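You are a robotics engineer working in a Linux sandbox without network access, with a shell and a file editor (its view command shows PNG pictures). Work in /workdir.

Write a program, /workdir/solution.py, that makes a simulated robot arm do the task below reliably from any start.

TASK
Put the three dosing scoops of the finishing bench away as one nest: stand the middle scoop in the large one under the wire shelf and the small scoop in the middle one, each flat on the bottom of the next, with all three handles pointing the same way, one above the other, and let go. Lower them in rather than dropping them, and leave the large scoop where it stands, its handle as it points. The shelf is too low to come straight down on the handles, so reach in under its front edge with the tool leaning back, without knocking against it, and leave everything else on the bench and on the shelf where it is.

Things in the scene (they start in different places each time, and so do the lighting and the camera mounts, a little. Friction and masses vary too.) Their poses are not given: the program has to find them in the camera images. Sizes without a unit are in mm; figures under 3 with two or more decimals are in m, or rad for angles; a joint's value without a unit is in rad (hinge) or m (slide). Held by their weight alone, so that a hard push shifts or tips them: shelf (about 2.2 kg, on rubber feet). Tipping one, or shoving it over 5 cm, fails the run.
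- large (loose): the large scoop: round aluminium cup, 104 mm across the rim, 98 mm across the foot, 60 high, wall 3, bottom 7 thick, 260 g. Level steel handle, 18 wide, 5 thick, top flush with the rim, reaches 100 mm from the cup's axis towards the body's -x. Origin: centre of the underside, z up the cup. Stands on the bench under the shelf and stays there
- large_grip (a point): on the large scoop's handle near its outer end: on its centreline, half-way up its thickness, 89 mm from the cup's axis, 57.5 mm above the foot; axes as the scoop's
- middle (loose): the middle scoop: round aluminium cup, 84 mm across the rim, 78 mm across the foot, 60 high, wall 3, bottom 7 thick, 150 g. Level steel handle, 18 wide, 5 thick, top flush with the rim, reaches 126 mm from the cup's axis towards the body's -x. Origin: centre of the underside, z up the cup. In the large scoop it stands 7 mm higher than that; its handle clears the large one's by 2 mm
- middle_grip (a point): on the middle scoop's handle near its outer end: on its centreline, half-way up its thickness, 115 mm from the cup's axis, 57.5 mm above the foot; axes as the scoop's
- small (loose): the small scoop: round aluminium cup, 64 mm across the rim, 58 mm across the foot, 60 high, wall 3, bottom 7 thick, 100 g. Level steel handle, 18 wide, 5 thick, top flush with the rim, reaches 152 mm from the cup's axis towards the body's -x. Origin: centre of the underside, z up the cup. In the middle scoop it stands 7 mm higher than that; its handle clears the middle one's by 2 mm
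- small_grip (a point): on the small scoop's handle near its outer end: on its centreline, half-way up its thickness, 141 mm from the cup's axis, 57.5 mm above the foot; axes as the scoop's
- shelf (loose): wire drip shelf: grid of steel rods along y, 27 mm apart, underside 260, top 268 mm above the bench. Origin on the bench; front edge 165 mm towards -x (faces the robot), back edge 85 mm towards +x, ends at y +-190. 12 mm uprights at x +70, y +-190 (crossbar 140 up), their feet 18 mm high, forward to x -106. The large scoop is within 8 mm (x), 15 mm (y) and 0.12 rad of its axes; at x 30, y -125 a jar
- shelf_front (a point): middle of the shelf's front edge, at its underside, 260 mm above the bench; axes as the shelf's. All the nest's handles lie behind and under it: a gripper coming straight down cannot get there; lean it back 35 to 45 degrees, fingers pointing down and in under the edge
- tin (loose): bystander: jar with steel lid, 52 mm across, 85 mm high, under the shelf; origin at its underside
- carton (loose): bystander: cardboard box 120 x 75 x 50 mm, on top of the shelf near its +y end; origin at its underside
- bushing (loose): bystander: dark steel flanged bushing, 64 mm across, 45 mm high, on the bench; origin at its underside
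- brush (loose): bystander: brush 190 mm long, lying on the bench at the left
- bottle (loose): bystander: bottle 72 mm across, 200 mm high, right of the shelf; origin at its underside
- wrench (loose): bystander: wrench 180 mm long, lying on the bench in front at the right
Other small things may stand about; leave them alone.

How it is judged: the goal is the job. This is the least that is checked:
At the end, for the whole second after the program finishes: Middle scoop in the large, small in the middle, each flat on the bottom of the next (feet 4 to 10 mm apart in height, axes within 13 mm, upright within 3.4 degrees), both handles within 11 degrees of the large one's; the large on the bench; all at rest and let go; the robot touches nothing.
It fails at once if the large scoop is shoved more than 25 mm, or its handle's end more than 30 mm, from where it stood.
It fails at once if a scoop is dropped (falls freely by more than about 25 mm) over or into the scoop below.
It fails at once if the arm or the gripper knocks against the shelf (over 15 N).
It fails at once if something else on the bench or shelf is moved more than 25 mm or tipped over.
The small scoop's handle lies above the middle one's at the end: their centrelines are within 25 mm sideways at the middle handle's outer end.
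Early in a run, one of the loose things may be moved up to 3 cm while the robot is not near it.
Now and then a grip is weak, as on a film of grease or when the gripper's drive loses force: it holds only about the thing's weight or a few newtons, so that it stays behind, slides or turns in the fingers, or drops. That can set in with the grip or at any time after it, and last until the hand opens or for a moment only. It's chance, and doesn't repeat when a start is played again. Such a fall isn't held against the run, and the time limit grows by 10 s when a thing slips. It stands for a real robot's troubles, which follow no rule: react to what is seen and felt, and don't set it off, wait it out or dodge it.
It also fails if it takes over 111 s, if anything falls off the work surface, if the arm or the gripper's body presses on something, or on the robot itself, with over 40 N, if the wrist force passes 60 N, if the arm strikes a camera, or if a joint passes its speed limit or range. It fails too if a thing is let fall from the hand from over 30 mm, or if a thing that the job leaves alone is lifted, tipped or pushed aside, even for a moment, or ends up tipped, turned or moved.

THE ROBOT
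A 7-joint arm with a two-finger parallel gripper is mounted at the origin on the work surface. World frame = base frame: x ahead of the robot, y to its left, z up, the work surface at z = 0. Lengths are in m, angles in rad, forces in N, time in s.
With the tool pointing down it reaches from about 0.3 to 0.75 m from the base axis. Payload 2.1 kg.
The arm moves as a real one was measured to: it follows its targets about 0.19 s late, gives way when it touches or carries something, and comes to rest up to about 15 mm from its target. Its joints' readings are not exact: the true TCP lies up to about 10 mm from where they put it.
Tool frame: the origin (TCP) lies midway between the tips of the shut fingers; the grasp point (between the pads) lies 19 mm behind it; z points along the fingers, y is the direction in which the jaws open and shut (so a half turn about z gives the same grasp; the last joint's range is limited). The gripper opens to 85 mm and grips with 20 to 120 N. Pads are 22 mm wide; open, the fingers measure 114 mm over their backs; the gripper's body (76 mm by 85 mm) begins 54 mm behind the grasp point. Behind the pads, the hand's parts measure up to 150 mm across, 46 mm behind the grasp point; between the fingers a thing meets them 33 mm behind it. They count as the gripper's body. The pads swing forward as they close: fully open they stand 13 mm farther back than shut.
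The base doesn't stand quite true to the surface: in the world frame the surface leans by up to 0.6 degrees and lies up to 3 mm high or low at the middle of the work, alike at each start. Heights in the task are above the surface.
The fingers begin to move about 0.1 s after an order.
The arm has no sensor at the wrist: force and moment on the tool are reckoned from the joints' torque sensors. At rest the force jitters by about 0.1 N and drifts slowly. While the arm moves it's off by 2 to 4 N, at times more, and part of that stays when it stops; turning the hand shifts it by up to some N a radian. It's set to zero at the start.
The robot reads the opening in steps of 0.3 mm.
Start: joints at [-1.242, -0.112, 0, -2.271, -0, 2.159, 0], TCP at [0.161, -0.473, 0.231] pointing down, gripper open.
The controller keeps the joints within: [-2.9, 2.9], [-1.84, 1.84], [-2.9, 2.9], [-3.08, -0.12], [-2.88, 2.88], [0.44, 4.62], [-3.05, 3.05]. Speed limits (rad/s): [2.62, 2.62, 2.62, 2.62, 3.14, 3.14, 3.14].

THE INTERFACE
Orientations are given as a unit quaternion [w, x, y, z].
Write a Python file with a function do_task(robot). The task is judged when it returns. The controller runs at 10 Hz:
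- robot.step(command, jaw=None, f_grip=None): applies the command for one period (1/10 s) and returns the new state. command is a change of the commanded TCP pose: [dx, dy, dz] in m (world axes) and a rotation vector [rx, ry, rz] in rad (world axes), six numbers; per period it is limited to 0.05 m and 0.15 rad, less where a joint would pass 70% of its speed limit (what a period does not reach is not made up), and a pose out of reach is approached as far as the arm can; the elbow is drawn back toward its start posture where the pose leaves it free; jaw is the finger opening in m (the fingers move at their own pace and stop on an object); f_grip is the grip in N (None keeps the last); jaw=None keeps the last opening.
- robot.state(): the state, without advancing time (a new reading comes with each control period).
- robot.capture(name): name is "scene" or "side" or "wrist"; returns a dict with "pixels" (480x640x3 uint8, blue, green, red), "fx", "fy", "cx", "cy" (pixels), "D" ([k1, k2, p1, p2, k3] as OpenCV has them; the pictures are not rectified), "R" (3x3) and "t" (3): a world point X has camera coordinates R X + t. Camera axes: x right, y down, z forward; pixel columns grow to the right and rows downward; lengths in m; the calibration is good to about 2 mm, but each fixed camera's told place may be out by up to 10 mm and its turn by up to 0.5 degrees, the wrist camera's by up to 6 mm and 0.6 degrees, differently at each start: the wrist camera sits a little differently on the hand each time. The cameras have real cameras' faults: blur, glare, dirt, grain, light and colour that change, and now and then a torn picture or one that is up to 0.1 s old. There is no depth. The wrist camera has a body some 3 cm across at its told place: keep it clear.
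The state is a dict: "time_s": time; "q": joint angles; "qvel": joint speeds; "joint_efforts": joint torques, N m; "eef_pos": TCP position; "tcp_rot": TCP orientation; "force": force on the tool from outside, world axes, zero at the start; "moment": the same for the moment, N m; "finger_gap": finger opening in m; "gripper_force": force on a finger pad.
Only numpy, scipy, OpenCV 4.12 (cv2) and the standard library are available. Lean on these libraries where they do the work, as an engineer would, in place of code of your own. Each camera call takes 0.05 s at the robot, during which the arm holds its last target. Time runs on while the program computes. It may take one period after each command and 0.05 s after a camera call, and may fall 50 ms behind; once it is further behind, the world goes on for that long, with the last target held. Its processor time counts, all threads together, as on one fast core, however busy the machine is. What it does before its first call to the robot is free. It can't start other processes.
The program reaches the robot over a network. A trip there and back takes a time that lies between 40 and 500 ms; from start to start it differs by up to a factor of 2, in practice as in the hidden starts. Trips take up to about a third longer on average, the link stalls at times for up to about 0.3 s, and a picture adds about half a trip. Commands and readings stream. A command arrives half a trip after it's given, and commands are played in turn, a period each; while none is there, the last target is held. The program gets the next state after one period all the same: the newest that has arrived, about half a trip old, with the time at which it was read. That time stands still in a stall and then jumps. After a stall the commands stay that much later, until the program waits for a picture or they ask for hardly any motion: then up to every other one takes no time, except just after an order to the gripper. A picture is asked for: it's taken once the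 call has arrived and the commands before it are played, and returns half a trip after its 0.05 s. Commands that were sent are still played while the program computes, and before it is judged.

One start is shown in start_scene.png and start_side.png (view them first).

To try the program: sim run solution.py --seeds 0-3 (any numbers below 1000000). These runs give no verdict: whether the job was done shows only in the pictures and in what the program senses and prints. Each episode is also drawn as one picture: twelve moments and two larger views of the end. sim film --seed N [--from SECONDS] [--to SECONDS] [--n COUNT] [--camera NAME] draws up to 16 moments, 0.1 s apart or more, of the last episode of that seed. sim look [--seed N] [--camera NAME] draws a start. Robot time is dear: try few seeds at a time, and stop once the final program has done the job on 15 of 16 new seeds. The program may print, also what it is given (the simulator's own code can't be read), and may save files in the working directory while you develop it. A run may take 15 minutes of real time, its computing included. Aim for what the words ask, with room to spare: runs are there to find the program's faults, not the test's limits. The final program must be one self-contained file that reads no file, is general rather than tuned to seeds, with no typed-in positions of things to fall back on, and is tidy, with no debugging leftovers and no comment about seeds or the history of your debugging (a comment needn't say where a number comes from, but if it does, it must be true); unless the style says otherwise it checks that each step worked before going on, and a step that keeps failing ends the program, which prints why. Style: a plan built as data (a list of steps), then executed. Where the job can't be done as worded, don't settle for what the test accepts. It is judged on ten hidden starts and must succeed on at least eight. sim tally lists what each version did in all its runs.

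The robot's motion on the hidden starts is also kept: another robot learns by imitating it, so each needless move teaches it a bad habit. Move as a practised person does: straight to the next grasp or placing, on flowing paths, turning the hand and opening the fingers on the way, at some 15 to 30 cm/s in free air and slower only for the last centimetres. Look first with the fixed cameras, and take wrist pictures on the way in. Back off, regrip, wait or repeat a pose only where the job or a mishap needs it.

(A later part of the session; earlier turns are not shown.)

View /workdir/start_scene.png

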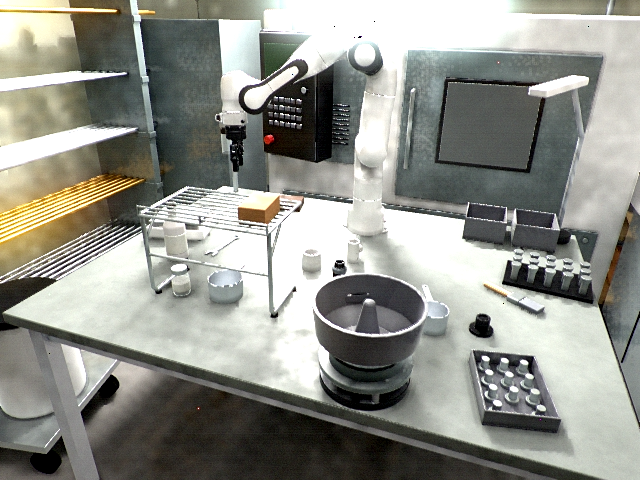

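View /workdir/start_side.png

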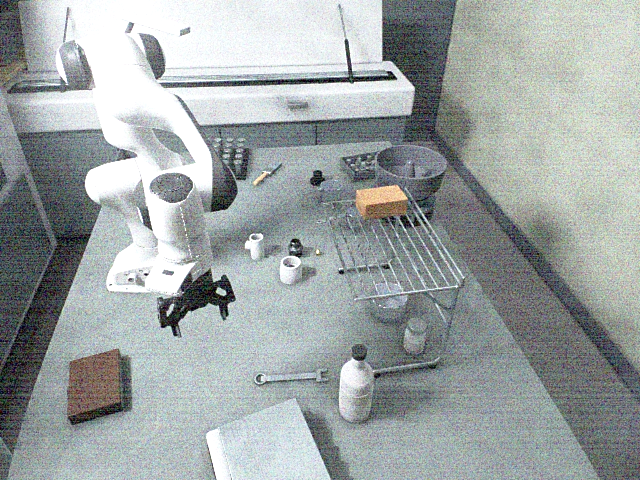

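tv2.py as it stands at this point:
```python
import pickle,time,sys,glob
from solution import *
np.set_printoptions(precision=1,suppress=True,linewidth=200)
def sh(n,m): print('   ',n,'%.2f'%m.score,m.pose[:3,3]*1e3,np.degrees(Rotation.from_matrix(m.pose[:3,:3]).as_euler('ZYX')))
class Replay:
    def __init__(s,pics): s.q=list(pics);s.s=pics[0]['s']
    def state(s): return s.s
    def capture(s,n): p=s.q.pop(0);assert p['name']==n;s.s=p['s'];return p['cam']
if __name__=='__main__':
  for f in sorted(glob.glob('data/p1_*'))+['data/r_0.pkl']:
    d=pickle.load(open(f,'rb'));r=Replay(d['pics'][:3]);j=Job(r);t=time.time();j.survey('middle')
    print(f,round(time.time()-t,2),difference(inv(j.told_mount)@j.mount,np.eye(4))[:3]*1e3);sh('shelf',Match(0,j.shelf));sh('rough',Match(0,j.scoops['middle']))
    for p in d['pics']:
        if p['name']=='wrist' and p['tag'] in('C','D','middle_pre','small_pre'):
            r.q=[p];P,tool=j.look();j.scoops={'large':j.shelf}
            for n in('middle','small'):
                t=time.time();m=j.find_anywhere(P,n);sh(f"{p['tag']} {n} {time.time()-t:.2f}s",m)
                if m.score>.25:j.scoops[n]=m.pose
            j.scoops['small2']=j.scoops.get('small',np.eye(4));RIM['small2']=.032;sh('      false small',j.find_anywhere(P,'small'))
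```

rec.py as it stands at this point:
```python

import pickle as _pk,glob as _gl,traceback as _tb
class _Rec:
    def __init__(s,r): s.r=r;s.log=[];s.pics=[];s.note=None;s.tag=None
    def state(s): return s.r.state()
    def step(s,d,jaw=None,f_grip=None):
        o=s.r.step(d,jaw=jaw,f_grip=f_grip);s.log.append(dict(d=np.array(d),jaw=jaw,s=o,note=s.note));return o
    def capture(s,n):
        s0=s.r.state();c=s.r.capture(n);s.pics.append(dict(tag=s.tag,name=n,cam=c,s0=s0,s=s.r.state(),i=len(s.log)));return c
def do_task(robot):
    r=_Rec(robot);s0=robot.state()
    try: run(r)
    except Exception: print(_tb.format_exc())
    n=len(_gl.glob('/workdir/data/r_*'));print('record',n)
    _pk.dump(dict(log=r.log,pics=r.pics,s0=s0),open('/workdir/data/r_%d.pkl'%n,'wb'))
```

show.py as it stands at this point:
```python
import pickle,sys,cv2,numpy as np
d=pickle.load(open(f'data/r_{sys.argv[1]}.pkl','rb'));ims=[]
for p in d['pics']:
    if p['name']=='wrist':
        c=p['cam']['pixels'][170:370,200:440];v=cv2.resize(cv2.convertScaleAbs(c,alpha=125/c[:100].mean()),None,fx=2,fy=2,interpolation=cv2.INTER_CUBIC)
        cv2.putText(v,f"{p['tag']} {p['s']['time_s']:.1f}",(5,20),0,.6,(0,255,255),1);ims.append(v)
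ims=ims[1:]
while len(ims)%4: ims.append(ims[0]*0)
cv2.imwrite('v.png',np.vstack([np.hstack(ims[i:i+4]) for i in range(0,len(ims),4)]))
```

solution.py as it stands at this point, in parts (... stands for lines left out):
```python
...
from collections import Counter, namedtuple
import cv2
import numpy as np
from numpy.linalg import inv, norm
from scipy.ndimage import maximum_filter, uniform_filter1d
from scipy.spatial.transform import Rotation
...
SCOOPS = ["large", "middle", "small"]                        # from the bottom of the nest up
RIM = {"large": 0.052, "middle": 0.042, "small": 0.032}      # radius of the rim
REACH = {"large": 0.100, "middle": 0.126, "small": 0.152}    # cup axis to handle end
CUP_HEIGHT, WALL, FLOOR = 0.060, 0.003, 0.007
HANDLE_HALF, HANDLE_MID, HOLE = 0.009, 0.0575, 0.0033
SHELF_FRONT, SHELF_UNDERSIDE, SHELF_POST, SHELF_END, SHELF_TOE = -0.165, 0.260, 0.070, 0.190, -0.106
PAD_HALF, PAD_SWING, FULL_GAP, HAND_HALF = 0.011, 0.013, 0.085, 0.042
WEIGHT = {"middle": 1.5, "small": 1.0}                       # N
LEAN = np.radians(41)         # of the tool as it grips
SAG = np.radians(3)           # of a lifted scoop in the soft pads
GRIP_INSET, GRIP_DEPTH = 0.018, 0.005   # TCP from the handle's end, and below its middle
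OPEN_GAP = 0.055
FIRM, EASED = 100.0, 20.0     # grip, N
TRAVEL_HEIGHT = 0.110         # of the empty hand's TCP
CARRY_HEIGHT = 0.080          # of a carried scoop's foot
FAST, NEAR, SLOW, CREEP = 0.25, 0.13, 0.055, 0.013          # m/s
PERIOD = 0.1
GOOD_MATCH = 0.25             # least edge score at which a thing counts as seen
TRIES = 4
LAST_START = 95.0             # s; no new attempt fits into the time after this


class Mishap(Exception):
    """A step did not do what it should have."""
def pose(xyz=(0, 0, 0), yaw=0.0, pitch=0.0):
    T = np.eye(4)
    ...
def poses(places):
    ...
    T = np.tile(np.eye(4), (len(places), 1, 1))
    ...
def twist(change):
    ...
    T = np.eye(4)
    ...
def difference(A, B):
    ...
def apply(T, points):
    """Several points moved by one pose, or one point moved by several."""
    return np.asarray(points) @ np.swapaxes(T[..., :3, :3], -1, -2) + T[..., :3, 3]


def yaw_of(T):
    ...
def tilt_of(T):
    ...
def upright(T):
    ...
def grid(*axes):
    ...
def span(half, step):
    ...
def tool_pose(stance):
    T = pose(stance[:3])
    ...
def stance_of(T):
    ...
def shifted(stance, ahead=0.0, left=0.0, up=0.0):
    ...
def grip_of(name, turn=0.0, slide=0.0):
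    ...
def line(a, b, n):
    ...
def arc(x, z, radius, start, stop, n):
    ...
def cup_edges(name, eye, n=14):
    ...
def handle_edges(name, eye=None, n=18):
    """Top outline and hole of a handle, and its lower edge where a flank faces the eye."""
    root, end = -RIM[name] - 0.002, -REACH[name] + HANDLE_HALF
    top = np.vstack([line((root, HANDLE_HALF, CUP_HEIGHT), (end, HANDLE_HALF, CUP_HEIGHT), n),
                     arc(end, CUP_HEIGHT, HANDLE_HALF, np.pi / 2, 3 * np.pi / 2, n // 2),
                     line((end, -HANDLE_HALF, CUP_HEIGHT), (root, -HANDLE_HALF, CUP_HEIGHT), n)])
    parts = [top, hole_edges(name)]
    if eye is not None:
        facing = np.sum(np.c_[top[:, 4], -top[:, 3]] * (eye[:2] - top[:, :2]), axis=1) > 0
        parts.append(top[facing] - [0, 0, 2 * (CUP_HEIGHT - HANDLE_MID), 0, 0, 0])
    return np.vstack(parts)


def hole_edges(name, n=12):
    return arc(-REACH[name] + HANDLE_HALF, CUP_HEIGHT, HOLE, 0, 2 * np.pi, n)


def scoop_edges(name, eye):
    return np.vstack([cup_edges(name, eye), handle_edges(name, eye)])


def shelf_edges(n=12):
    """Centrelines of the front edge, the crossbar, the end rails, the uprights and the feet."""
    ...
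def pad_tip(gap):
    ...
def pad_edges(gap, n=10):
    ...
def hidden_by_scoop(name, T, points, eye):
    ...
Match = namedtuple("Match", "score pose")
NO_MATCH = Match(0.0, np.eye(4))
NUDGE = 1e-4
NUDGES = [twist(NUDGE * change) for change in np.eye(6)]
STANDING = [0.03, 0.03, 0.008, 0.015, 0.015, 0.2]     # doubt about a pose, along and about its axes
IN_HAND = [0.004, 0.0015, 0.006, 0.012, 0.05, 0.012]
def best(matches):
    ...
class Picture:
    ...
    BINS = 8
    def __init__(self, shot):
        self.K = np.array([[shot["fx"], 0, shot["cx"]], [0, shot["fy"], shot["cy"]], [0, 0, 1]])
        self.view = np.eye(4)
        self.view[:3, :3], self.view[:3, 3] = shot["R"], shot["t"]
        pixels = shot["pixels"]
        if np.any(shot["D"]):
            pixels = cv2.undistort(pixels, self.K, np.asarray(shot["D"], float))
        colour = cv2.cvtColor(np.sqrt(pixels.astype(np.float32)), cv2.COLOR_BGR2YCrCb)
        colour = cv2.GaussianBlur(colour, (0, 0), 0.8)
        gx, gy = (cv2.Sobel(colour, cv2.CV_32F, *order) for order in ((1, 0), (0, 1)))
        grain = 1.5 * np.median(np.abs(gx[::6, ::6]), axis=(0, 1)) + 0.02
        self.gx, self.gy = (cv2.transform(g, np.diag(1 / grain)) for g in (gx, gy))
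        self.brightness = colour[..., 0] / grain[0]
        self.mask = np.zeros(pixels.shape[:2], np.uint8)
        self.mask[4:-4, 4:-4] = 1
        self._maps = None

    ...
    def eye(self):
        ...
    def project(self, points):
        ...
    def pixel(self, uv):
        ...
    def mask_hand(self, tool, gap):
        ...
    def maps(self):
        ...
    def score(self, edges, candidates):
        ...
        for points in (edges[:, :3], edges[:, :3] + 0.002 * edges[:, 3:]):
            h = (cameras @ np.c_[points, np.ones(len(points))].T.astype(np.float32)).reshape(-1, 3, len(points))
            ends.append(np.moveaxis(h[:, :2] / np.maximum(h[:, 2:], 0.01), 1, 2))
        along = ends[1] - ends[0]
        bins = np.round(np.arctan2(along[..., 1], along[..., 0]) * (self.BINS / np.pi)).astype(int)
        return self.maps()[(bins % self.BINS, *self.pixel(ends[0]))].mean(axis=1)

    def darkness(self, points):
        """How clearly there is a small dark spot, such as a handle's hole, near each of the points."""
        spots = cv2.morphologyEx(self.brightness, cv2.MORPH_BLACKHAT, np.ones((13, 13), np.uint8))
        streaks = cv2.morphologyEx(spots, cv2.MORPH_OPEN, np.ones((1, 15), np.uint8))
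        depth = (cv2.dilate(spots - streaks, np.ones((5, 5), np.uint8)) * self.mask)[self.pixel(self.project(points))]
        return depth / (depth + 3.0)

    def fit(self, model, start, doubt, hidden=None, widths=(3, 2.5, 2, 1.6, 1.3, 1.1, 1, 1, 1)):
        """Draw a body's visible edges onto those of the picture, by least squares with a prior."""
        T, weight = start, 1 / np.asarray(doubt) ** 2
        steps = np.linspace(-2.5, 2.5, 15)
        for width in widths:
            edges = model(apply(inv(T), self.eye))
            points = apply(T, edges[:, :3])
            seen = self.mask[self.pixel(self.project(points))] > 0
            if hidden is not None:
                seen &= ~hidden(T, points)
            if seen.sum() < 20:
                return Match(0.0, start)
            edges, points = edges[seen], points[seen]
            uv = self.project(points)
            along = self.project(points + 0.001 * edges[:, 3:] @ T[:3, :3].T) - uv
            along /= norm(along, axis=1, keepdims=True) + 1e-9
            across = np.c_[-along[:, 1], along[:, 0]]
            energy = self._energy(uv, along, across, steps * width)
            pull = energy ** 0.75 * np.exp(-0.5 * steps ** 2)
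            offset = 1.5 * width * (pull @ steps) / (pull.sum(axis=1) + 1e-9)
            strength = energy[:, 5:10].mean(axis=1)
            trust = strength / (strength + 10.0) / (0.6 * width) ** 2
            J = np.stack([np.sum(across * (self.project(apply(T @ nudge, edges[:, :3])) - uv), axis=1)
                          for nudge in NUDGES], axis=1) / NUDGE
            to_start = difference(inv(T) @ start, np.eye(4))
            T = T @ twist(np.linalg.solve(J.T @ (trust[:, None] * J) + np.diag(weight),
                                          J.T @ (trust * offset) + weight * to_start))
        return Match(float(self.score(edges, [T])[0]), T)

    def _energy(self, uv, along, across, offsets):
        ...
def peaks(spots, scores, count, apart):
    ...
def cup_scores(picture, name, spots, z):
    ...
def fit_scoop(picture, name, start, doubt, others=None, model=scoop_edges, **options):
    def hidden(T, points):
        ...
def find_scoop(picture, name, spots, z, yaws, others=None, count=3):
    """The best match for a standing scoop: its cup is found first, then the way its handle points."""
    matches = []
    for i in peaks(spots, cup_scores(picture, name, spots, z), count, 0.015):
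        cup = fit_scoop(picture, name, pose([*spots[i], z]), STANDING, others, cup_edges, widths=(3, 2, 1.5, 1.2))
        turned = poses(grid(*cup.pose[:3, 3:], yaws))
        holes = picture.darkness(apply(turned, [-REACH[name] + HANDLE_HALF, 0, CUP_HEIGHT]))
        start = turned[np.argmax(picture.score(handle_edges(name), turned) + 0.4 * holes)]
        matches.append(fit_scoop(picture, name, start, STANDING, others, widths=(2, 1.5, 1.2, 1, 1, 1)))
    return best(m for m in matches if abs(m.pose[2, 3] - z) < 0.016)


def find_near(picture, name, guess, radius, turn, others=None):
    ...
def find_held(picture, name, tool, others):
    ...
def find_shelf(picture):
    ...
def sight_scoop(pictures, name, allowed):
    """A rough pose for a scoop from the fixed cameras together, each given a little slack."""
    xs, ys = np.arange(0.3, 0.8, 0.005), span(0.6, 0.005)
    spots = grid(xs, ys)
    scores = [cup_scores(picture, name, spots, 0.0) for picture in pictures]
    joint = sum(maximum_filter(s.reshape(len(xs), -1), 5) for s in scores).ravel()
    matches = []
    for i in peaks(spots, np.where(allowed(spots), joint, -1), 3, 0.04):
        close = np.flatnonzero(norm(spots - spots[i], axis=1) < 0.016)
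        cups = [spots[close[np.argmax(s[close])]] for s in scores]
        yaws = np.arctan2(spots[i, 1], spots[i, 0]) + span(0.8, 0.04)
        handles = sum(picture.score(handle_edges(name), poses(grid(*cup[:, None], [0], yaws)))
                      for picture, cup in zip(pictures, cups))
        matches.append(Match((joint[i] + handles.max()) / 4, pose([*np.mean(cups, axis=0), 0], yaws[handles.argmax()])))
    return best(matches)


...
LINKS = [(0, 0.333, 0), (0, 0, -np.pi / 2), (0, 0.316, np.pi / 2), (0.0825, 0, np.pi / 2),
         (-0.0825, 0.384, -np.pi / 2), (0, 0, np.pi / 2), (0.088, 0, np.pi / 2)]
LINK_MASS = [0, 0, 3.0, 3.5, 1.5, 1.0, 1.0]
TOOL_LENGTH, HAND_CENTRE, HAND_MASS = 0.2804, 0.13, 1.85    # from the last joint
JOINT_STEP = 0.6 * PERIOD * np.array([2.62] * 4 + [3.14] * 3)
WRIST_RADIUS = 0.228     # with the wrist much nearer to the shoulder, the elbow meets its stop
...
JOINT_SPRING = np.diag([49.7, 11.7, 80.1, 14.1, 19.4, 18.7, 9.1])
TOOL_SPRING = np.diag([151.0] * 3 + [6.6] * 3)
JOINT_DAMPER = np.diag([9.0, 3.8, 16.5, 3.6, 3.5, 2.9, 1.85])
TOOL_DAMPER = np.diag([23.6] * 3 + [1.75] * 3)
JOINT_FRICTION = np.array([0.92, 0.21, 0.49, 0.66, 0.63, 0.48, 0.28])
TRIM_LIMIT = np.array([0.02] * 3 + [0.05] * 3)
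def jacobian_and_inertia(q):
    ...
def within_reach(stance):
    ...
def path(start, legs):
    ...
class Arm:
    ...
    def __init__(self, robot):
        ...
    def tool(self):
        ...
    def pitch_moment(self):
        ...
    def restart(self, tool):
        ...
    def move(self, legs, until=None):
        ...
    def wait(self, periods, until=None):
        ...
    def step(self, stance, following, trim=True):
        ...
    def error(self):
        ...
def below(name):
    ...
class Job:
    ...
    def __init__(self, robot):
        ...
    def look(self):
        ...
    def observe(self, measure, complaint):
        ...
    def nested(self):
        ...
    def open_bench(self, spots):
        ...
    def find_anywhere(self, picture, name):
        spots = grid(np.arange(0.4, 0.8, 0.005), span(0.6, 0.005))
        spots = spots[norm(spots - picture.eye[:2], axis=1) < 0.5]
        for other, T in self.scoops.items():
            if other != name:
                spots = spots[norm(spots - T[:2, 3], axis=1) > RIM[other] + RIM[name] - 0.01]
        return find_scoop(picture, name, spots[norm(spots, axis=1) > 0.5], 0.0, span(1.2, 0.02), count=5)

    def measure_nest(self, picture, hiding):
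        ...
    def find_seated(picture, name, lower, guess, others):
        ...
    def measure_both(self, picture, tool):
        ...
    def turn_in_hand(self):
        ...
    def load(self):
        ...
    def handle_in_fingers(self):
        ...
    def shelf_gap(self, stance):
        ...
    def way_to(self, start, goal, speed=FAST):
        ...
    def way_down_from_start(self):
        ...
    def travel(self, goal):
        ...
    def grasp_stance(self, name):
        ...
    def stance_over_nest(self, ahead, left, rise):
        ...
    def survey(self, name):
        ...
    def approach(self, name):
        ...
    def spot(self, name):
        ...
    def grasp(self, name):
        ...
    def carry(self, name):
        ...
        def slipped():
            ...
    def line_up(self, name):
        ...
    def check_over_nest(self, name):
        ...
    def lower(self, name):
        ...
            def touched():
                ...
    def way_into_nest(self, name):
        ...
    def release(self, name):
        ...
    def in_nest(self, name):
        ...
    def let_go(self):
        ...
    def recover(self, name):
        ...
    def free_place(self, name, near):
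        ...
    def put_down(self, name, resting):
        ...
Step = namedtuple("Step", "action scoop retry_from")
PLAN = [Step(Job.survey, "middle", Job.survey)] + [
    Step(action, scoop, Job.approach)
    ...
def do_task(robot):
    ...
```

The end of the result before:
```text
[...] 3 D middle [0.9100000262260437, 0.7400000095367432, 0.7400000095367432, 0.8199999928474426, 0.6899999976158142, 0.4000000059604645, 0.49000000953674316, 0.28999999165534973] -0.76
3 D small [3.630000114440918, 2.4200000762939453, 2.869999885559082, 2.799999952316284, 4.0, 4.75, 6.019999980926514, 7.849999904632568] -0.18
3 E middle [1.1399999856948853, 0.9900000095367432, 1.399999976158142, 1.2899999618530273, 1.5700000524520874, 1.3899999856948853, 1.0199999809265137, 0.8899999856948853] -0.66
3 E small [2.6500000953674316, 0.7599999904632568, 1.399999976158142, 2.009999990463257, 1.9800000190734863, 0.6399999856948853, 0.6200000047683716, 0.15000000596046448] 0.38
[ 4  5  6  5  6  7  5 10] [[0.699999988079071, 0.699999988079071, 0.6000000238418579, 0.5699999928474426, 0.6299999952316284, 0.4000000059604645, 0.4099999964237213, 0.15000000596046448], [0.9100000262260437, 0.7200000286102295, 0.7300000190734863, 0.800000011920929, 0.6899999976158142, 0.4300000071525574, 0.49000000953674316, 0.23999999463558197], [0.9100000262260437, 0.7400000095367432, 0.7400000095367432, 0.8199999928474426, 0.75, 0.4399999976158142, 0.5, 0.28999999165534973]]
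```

```bash
cd /workdir; python3 - <<'E'
s=open('solution.py').read()
a=s.index('    def darkness(');b=s.index('    def fit(self');s=s[:a]+s[b:]
s=s.replace("        self.brightness = colour[..., 0] / grain[0]\n","")
a=s.index('def hole_edges');b=s.index('def scoop_edges');s=s[:a]+s[b:]
s=s.replace("parts = [top, hole_edges(name)]","parts = [top, arc(end, CUP_HEIGHT, HOLE, 0, 2 * np.pi, 12)]")
s=s.replace('''    """Several points moved by one pose, or one point moved by several."""
    return np.asarray(points) @ np.swapaxes(T[..., :3, :3], -1, -2) + T[..., :3, 3]''',"    return np.asarray(points) @ T[:3, :3].T + T[:3, 3]")
s=s.replace('''        holes = picture.darkness(apply(turned, [-REACH[name] + HANDLE_HALF, 0, CUP_HEIGHT]))
        start = turned[np.argmax(picture.score(handle_edges(name), turned) + 0.4 * holes)]
''','''        start = turned[np.argmax(picture.score(handle_edges(name), turned) * likely)]
''')
s=s.replace('''    matches = []
    for i in peaks(spots, cup_scores(picture, name, spots, z), count, 0.015):''','''    matches = []
    likely = np.exp(-0.7 * (yaws - yaws.mean()) ** 2)     # seen from the side, a handle is like any edge
    for i in peaks(spots, cup_scores(picture, name, spots, z), count, 0.015):''')
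s=s.replace("0.0, span(1.2, 0.02), count=5)","0.0, heading + span(1.1, 0.02), count=4)")
s=s.replace("        return find_scoop(picture, name, spots[norm","        heading = np.arctan2(picture.view[2, 1], picture.view[2, 0])\n        return find_scoop(picture, name, spots[norm")
s=s.replace("GOOD_MATCH = 0.25 ","GOOD_MATCH = 0.27 ")
open('solution.py','w').write(s)
E
python3 tv2.py | grep -v -e shelf -e rough
cat > rec.py <<'E'

import pickle as _pk,glob as _gl,traceback as _tb,os as _os
_do=do_task
def _sh(n,T,sc=0): print('   ',n,'%.2f'%sc,*['%.1f'%v for v in T[:3,3]*1e3],'|',*['%.1f'%v for v in np.degrees(Rotation.from_matrix(T[:3,:3]).as_euler('ZYX'))])
class _Rec:
    def __init__(s,r): s.r=r;s.log=[];s.pics=[];s.tag=None;s.st=None;s.job=None
    def state(s): return s.r.state()
    def step(s,d,jaw=None,f_grip=None):
        jaw,f_grip=_hook(s,jaw,f_grip)
        o=s.r.step(d,jaw=jaw,f_grip=f_grip);s.log.append(dict(d=np.array(d),jaw=jaw,s=o,note=(s.st,s.job.arm.trim.copy()),tag=s.tag));return o
    def capture(s,n):
        s0=s.r.state();c=s.r.capture(n);j=s.job
        s.pics.append(dict(tag=s.tag,name=n,cam=c,s0=s0,s=s.r.state(),i=len(s.log),job=dict(scoops=dict(j.scoops),nest=list(j.nest),held=j.held,hold=j.hold)));return c
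def _hook(s,jaw,f): return jaw,f
def _wrap():
    st=Arm.step
    def step(self,stance,*a,**k): self.robot.st=np.array(stance);return st(self,stance,*a,**k)
    Arm.step=step
    ji=Job.__init__
    def init(self,robot): robot.job=self;ji(self,robot)
    Job.__init__=init
    m={}
    for p in PLAN:
        if p.action not in m:
            def w(job,name,f=p.action):
                job.robot.tag=f.__name__+'_'+name;f(job,name)
                if _V:
                    t='%.1f %s'%(job.arm.state['time_s'],job.robot.tag);n=f.__name__
                    if n=='survey': _sh(t+' shelf',job.shelf);_sh('  rough',job.scoops[name])
                    if n=='approach': _sh(t,job.scoops[name])
                    if n in('carry','line_up'): _sh(t+' held-lower',inv(job.scoops[below(name)])@job.arm.recent[0]@inv(job.hold));_sh('       hold',job.hold@np.diag([1,-1,-1,1]));_sh('       large',job.scoops['large']);print('        gap %.1f lean %.1f'%(job.shelf_gap(job.arm.stance)*1e3,np.degrees(job.arm.stance[4])))
                    if n=='release':
                        _sh(t+' large',job.scoops['large'])
                        for k in job.nest[1:]: _sh('       '+k,inv(job.scoops[below(k)])@job.scoops[k])
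            w.__name__=p.action.__name__;m[p.action]=w
    PLAN[:]=[Step(m[p.action],p.scoop,m[p.retry_from]) for p in PLAN]
_V=True
def do_task(robot):
    _wrap();r=_Rec(robot);s0=robot.state()
    try: _do(r)
    except Exception: print(_tb.format_exc())
    r.tag='end'
    for n in('scene','side'): r.capture(n)
    n=len(_gl.glob('/workdir/data/r_*'))
    while True:
        try: f=open('/workdir/data/r_%d.pkl'%n,'xb');break
        except FileExistsError: n+=1
    print('record',n);_pk.dump(dict(log=r.log,pics=r.pics,s0=s0),f)
E
cat solution.py rec.py > dev.py; sim run dev.py --seeds 5-6
```

```text
data/p1_0.pkl 0.3 [ 3.5  4.5 -3.2]
    C middle 0.08s 0.38 [604.8 323.7   4.6] [16.9 -0.8  0.1]
    C small 0.06s 0.44 [628.9 161.    6.8] [ 8.6 -1.2  1.6]
          false small 0.14 [602.9 217.9   6.6] [34.2 -0.4  0.1]
    D middle 0.07s 0.40 [606.5 328.9   2.1] [17.6 -0.8  0.2]
    D small 0.06s 0.40 [625.3 165.2   4.5] [ 9.  -0.9  0.5]
          false small 0.19 [591.8 499.3  -9.4] [39.6 -0.8  1.8]
data/p1_1.pkl 0.23 [ 0.5  0.4 -5. ]
    C middle 0.07s 0.50 [601.3 330.5  -3. ] [ 3.9 -2.1 -1.3]
    C small 0.06s 0.53 [635.  175.4   6.2] [12.  -0.7  0.5]
          false small 0.14 [569.1 393.1  -0.1] [13.9  0.3  0.1]
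    D middle 0.07s 0.56 [594.6 330.9   0.4] [ 4.7 -1.6 -0.8]
    D small 0.06s 0.48 [631.8 179.8   3.8] [12.8 -1.4  0.3]
          false small 0.17 [633.7 267.4  -4.9] [31.5 -0.3  0.6]
data/p1_2.pkl 0.23 [ 5.6 -0.3 -1.7]
    C middle 0.07s 0.53 [606.1 339.1   2. ] [ 7.7 -1.6  0.6]
    C small 0.06s 0.48 [655.  199.6  10. ] [19.5 -0.6  0.2]
          false small 0.15 [563.  390.9   8. ] [58.4 -0.1 -1.1]
    D middle 0.07s 0.52 [602.3 340.8   1. ] [ 8.6 -0.8 -0.2]
    D small 0.06s 0.41 [657.8 205.8   2.6] [19.8 -0.7  1.3]
          false small 0.18 [591.7 264.8   7. ] [69.1 -0.3  4.9]
data/p1_3.pkl 0.22 [0.  0.4 2.4]
    C middle 0.08s 0.41 [605.6 363.8   3.6] [16.6 -0.7  1. ]
    C small 0.07s 0.42 [648.3 177.5  10.3] [ 7.6 -0.6 -1.7]
          false small 0.18 [554.5 487.7   0.4] [52.9  1.6  0.8]
    D middle 0.08s 0.43 [607.7 369.4   2.9] [17.3  0.1  0.4]
    D small 0.06s 0.48 [651.4 185.4   4.3] [ 7.7 -0.8  0.5]
          false small 0.18 [597.7 447.1  -3.6] [24.9 -0.9  0.3]
data/r_0.pkl 0.28 [ 5.6 -0.3 -1.7]
    middle_pre middle 0.08s 0.52 [601.6 337.3   7.4] [ 8.3 -0.   1.1]
    middle_pre small 0.06s 0.38 [665.6 204.8   6.3] [19.4 -1.2 -0.9]
          false small 0.19 [693.7 260.7 -14.5] [-13.1  -0.2  -1.6]
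    small_pre middle 0.08s 0.26 [689.9 219.7  -5.8] [23.2  1.3  0.9]
    small_pre small 0.06s 0.13 [701.6 146.9   6.8] [ 2.   0.5 -1.9]
          false small 0.13 [701.6 146.9   6.8] [ 2.   0.5 -1.9]
seed 5: ran (80.13 s, 4.42 s of it while the program computed)
  peaks (forces smoothed over 0.04 s; joint_speed as a share of its limit): {'wrist_N': 25.48, 'joint_speed': 0.69}
  printed:
        1.2 survey_middle shelf 0.00 653.8 -242.8 0.0 | -2.5 0.0 0.0
          rough 0.00 507.5 -542.5 0.0 | -83.9 0.0 0.0
    20.5 s, approach: the middle scoop is not to be found standing within reach
        21.9 approach_middle 0.00 641.9 156.8 2.8 | 6.1 -0.8 1.1
        26.4 carry_middle held-lower 0.00 -30.2 98.5 90.0 | 4.5 -0.1 -0.1
               hold 0.00 -116.2 -6.7 47.3 | -0.6 -44.1 0.9
               large 0.00 639.5 -246.8 -2.6 | -7.5 0.0 0.0
            gap 36.2 lean 44.2
        28.1 line_up_middle held-lower 0.00 -29.1 -9.3 58.2 | 0.2 13.2 -1.5
               hold 0.00 -101.6 -4.0 45.2 | -3.9 -57.4 4.8
               large 0.00 639.0 -247.8 -2.0 | -8.0 0.0 0.0
            gap 30.4 lean 44.3
    32.9 s, release: the middle scoop does not sit flat and in line in the large one
    48.2 s, approach: the middle scoop is not to be found standing within reach
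    63.0 s, approach: the middle scoop is not to be found standing within reach
    77.9 s, approach: the middle scoop is not to be found standing within reach
    Giving up: the middle scoop is not to be found standing within reach.
    record 2
seed 6: ran (62.63 s, 3.69 s of it while the program computed)
  peaks (forces smoothed over 0.04 s; joint_speed as a share of its limit): {'wrist_N': 57.78, 'joint_speed': 0.8}
  printed:
        0.9 survey_middle shelf 0.00 656.4 -259.6 0.0 | -1.9 0.0 0.0
          rough 0.00 580.0 380.0 0.0 | 55.8 0.0 0.0
    19.2 s, approach: the middle scoop is not to be found standing within reach
    32.1 s, approach: the middle scoop is not to be found standing within reach
    44.7 s, approach: the middle scoop is not to be found standing within reach
    60.4 s, approach: the middle scoop is not to be found standing within reach
    Giving up: the middle scoop is not to be found standing within reach.
    record 1
seed 5 drawn, picture: /workdir/pics/film_8_5.png
seed 6 drawn, picture: /workdir/pics/film_8_6.png
2 run
```

View /workdir/pics/film_8_5.png

View /workdir/pics/film_8_6.png

```bash
cd /workdir; cat > show.py <<'E'
import pickle,sys,cv2,numpy as np
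d=pickle.load(open(f'data/r_{sys.argv[1]}.pkl','rb'));ims=[];full=len(sys.argv)>2
for k,p in enumerate(d['pics']):
    if p['name']=='wrist' or full:
        c=p['cam']['pixels'];c=c if full else c[150:350,200:440];v=cv2.resize(cv2.convertScaleAbs(c,alpha=125/c[:150].mean()),(640,480) if full else (480,400),interpolation=cv2.INTER_CUBIC)
        cv2.putText(v,f"{k} {p['tag']} {p['s']['time_s']:.1f}",(5,20),0,.6,(0,255,255),1);ims.append(v)
ims=[ims[int(i)] for i in sys.argv[2].split(',')] if full else ims[1:17];w=3 if full else 4
while len(ims)%w: ims.append(ims[0]*0)
cv2.imwrite('v.png',np.vstack([np.hstack(ims[i:i+w]) for i in range(0,len(ims),w)]))
E
python3 show.py 1 0,1,3,5,7,9; cp v.png v1.png; python3 show.py 2 0,1,3,5,7,9,11,13,15
```

View /workdir/v1.png

View /workdir/v.png

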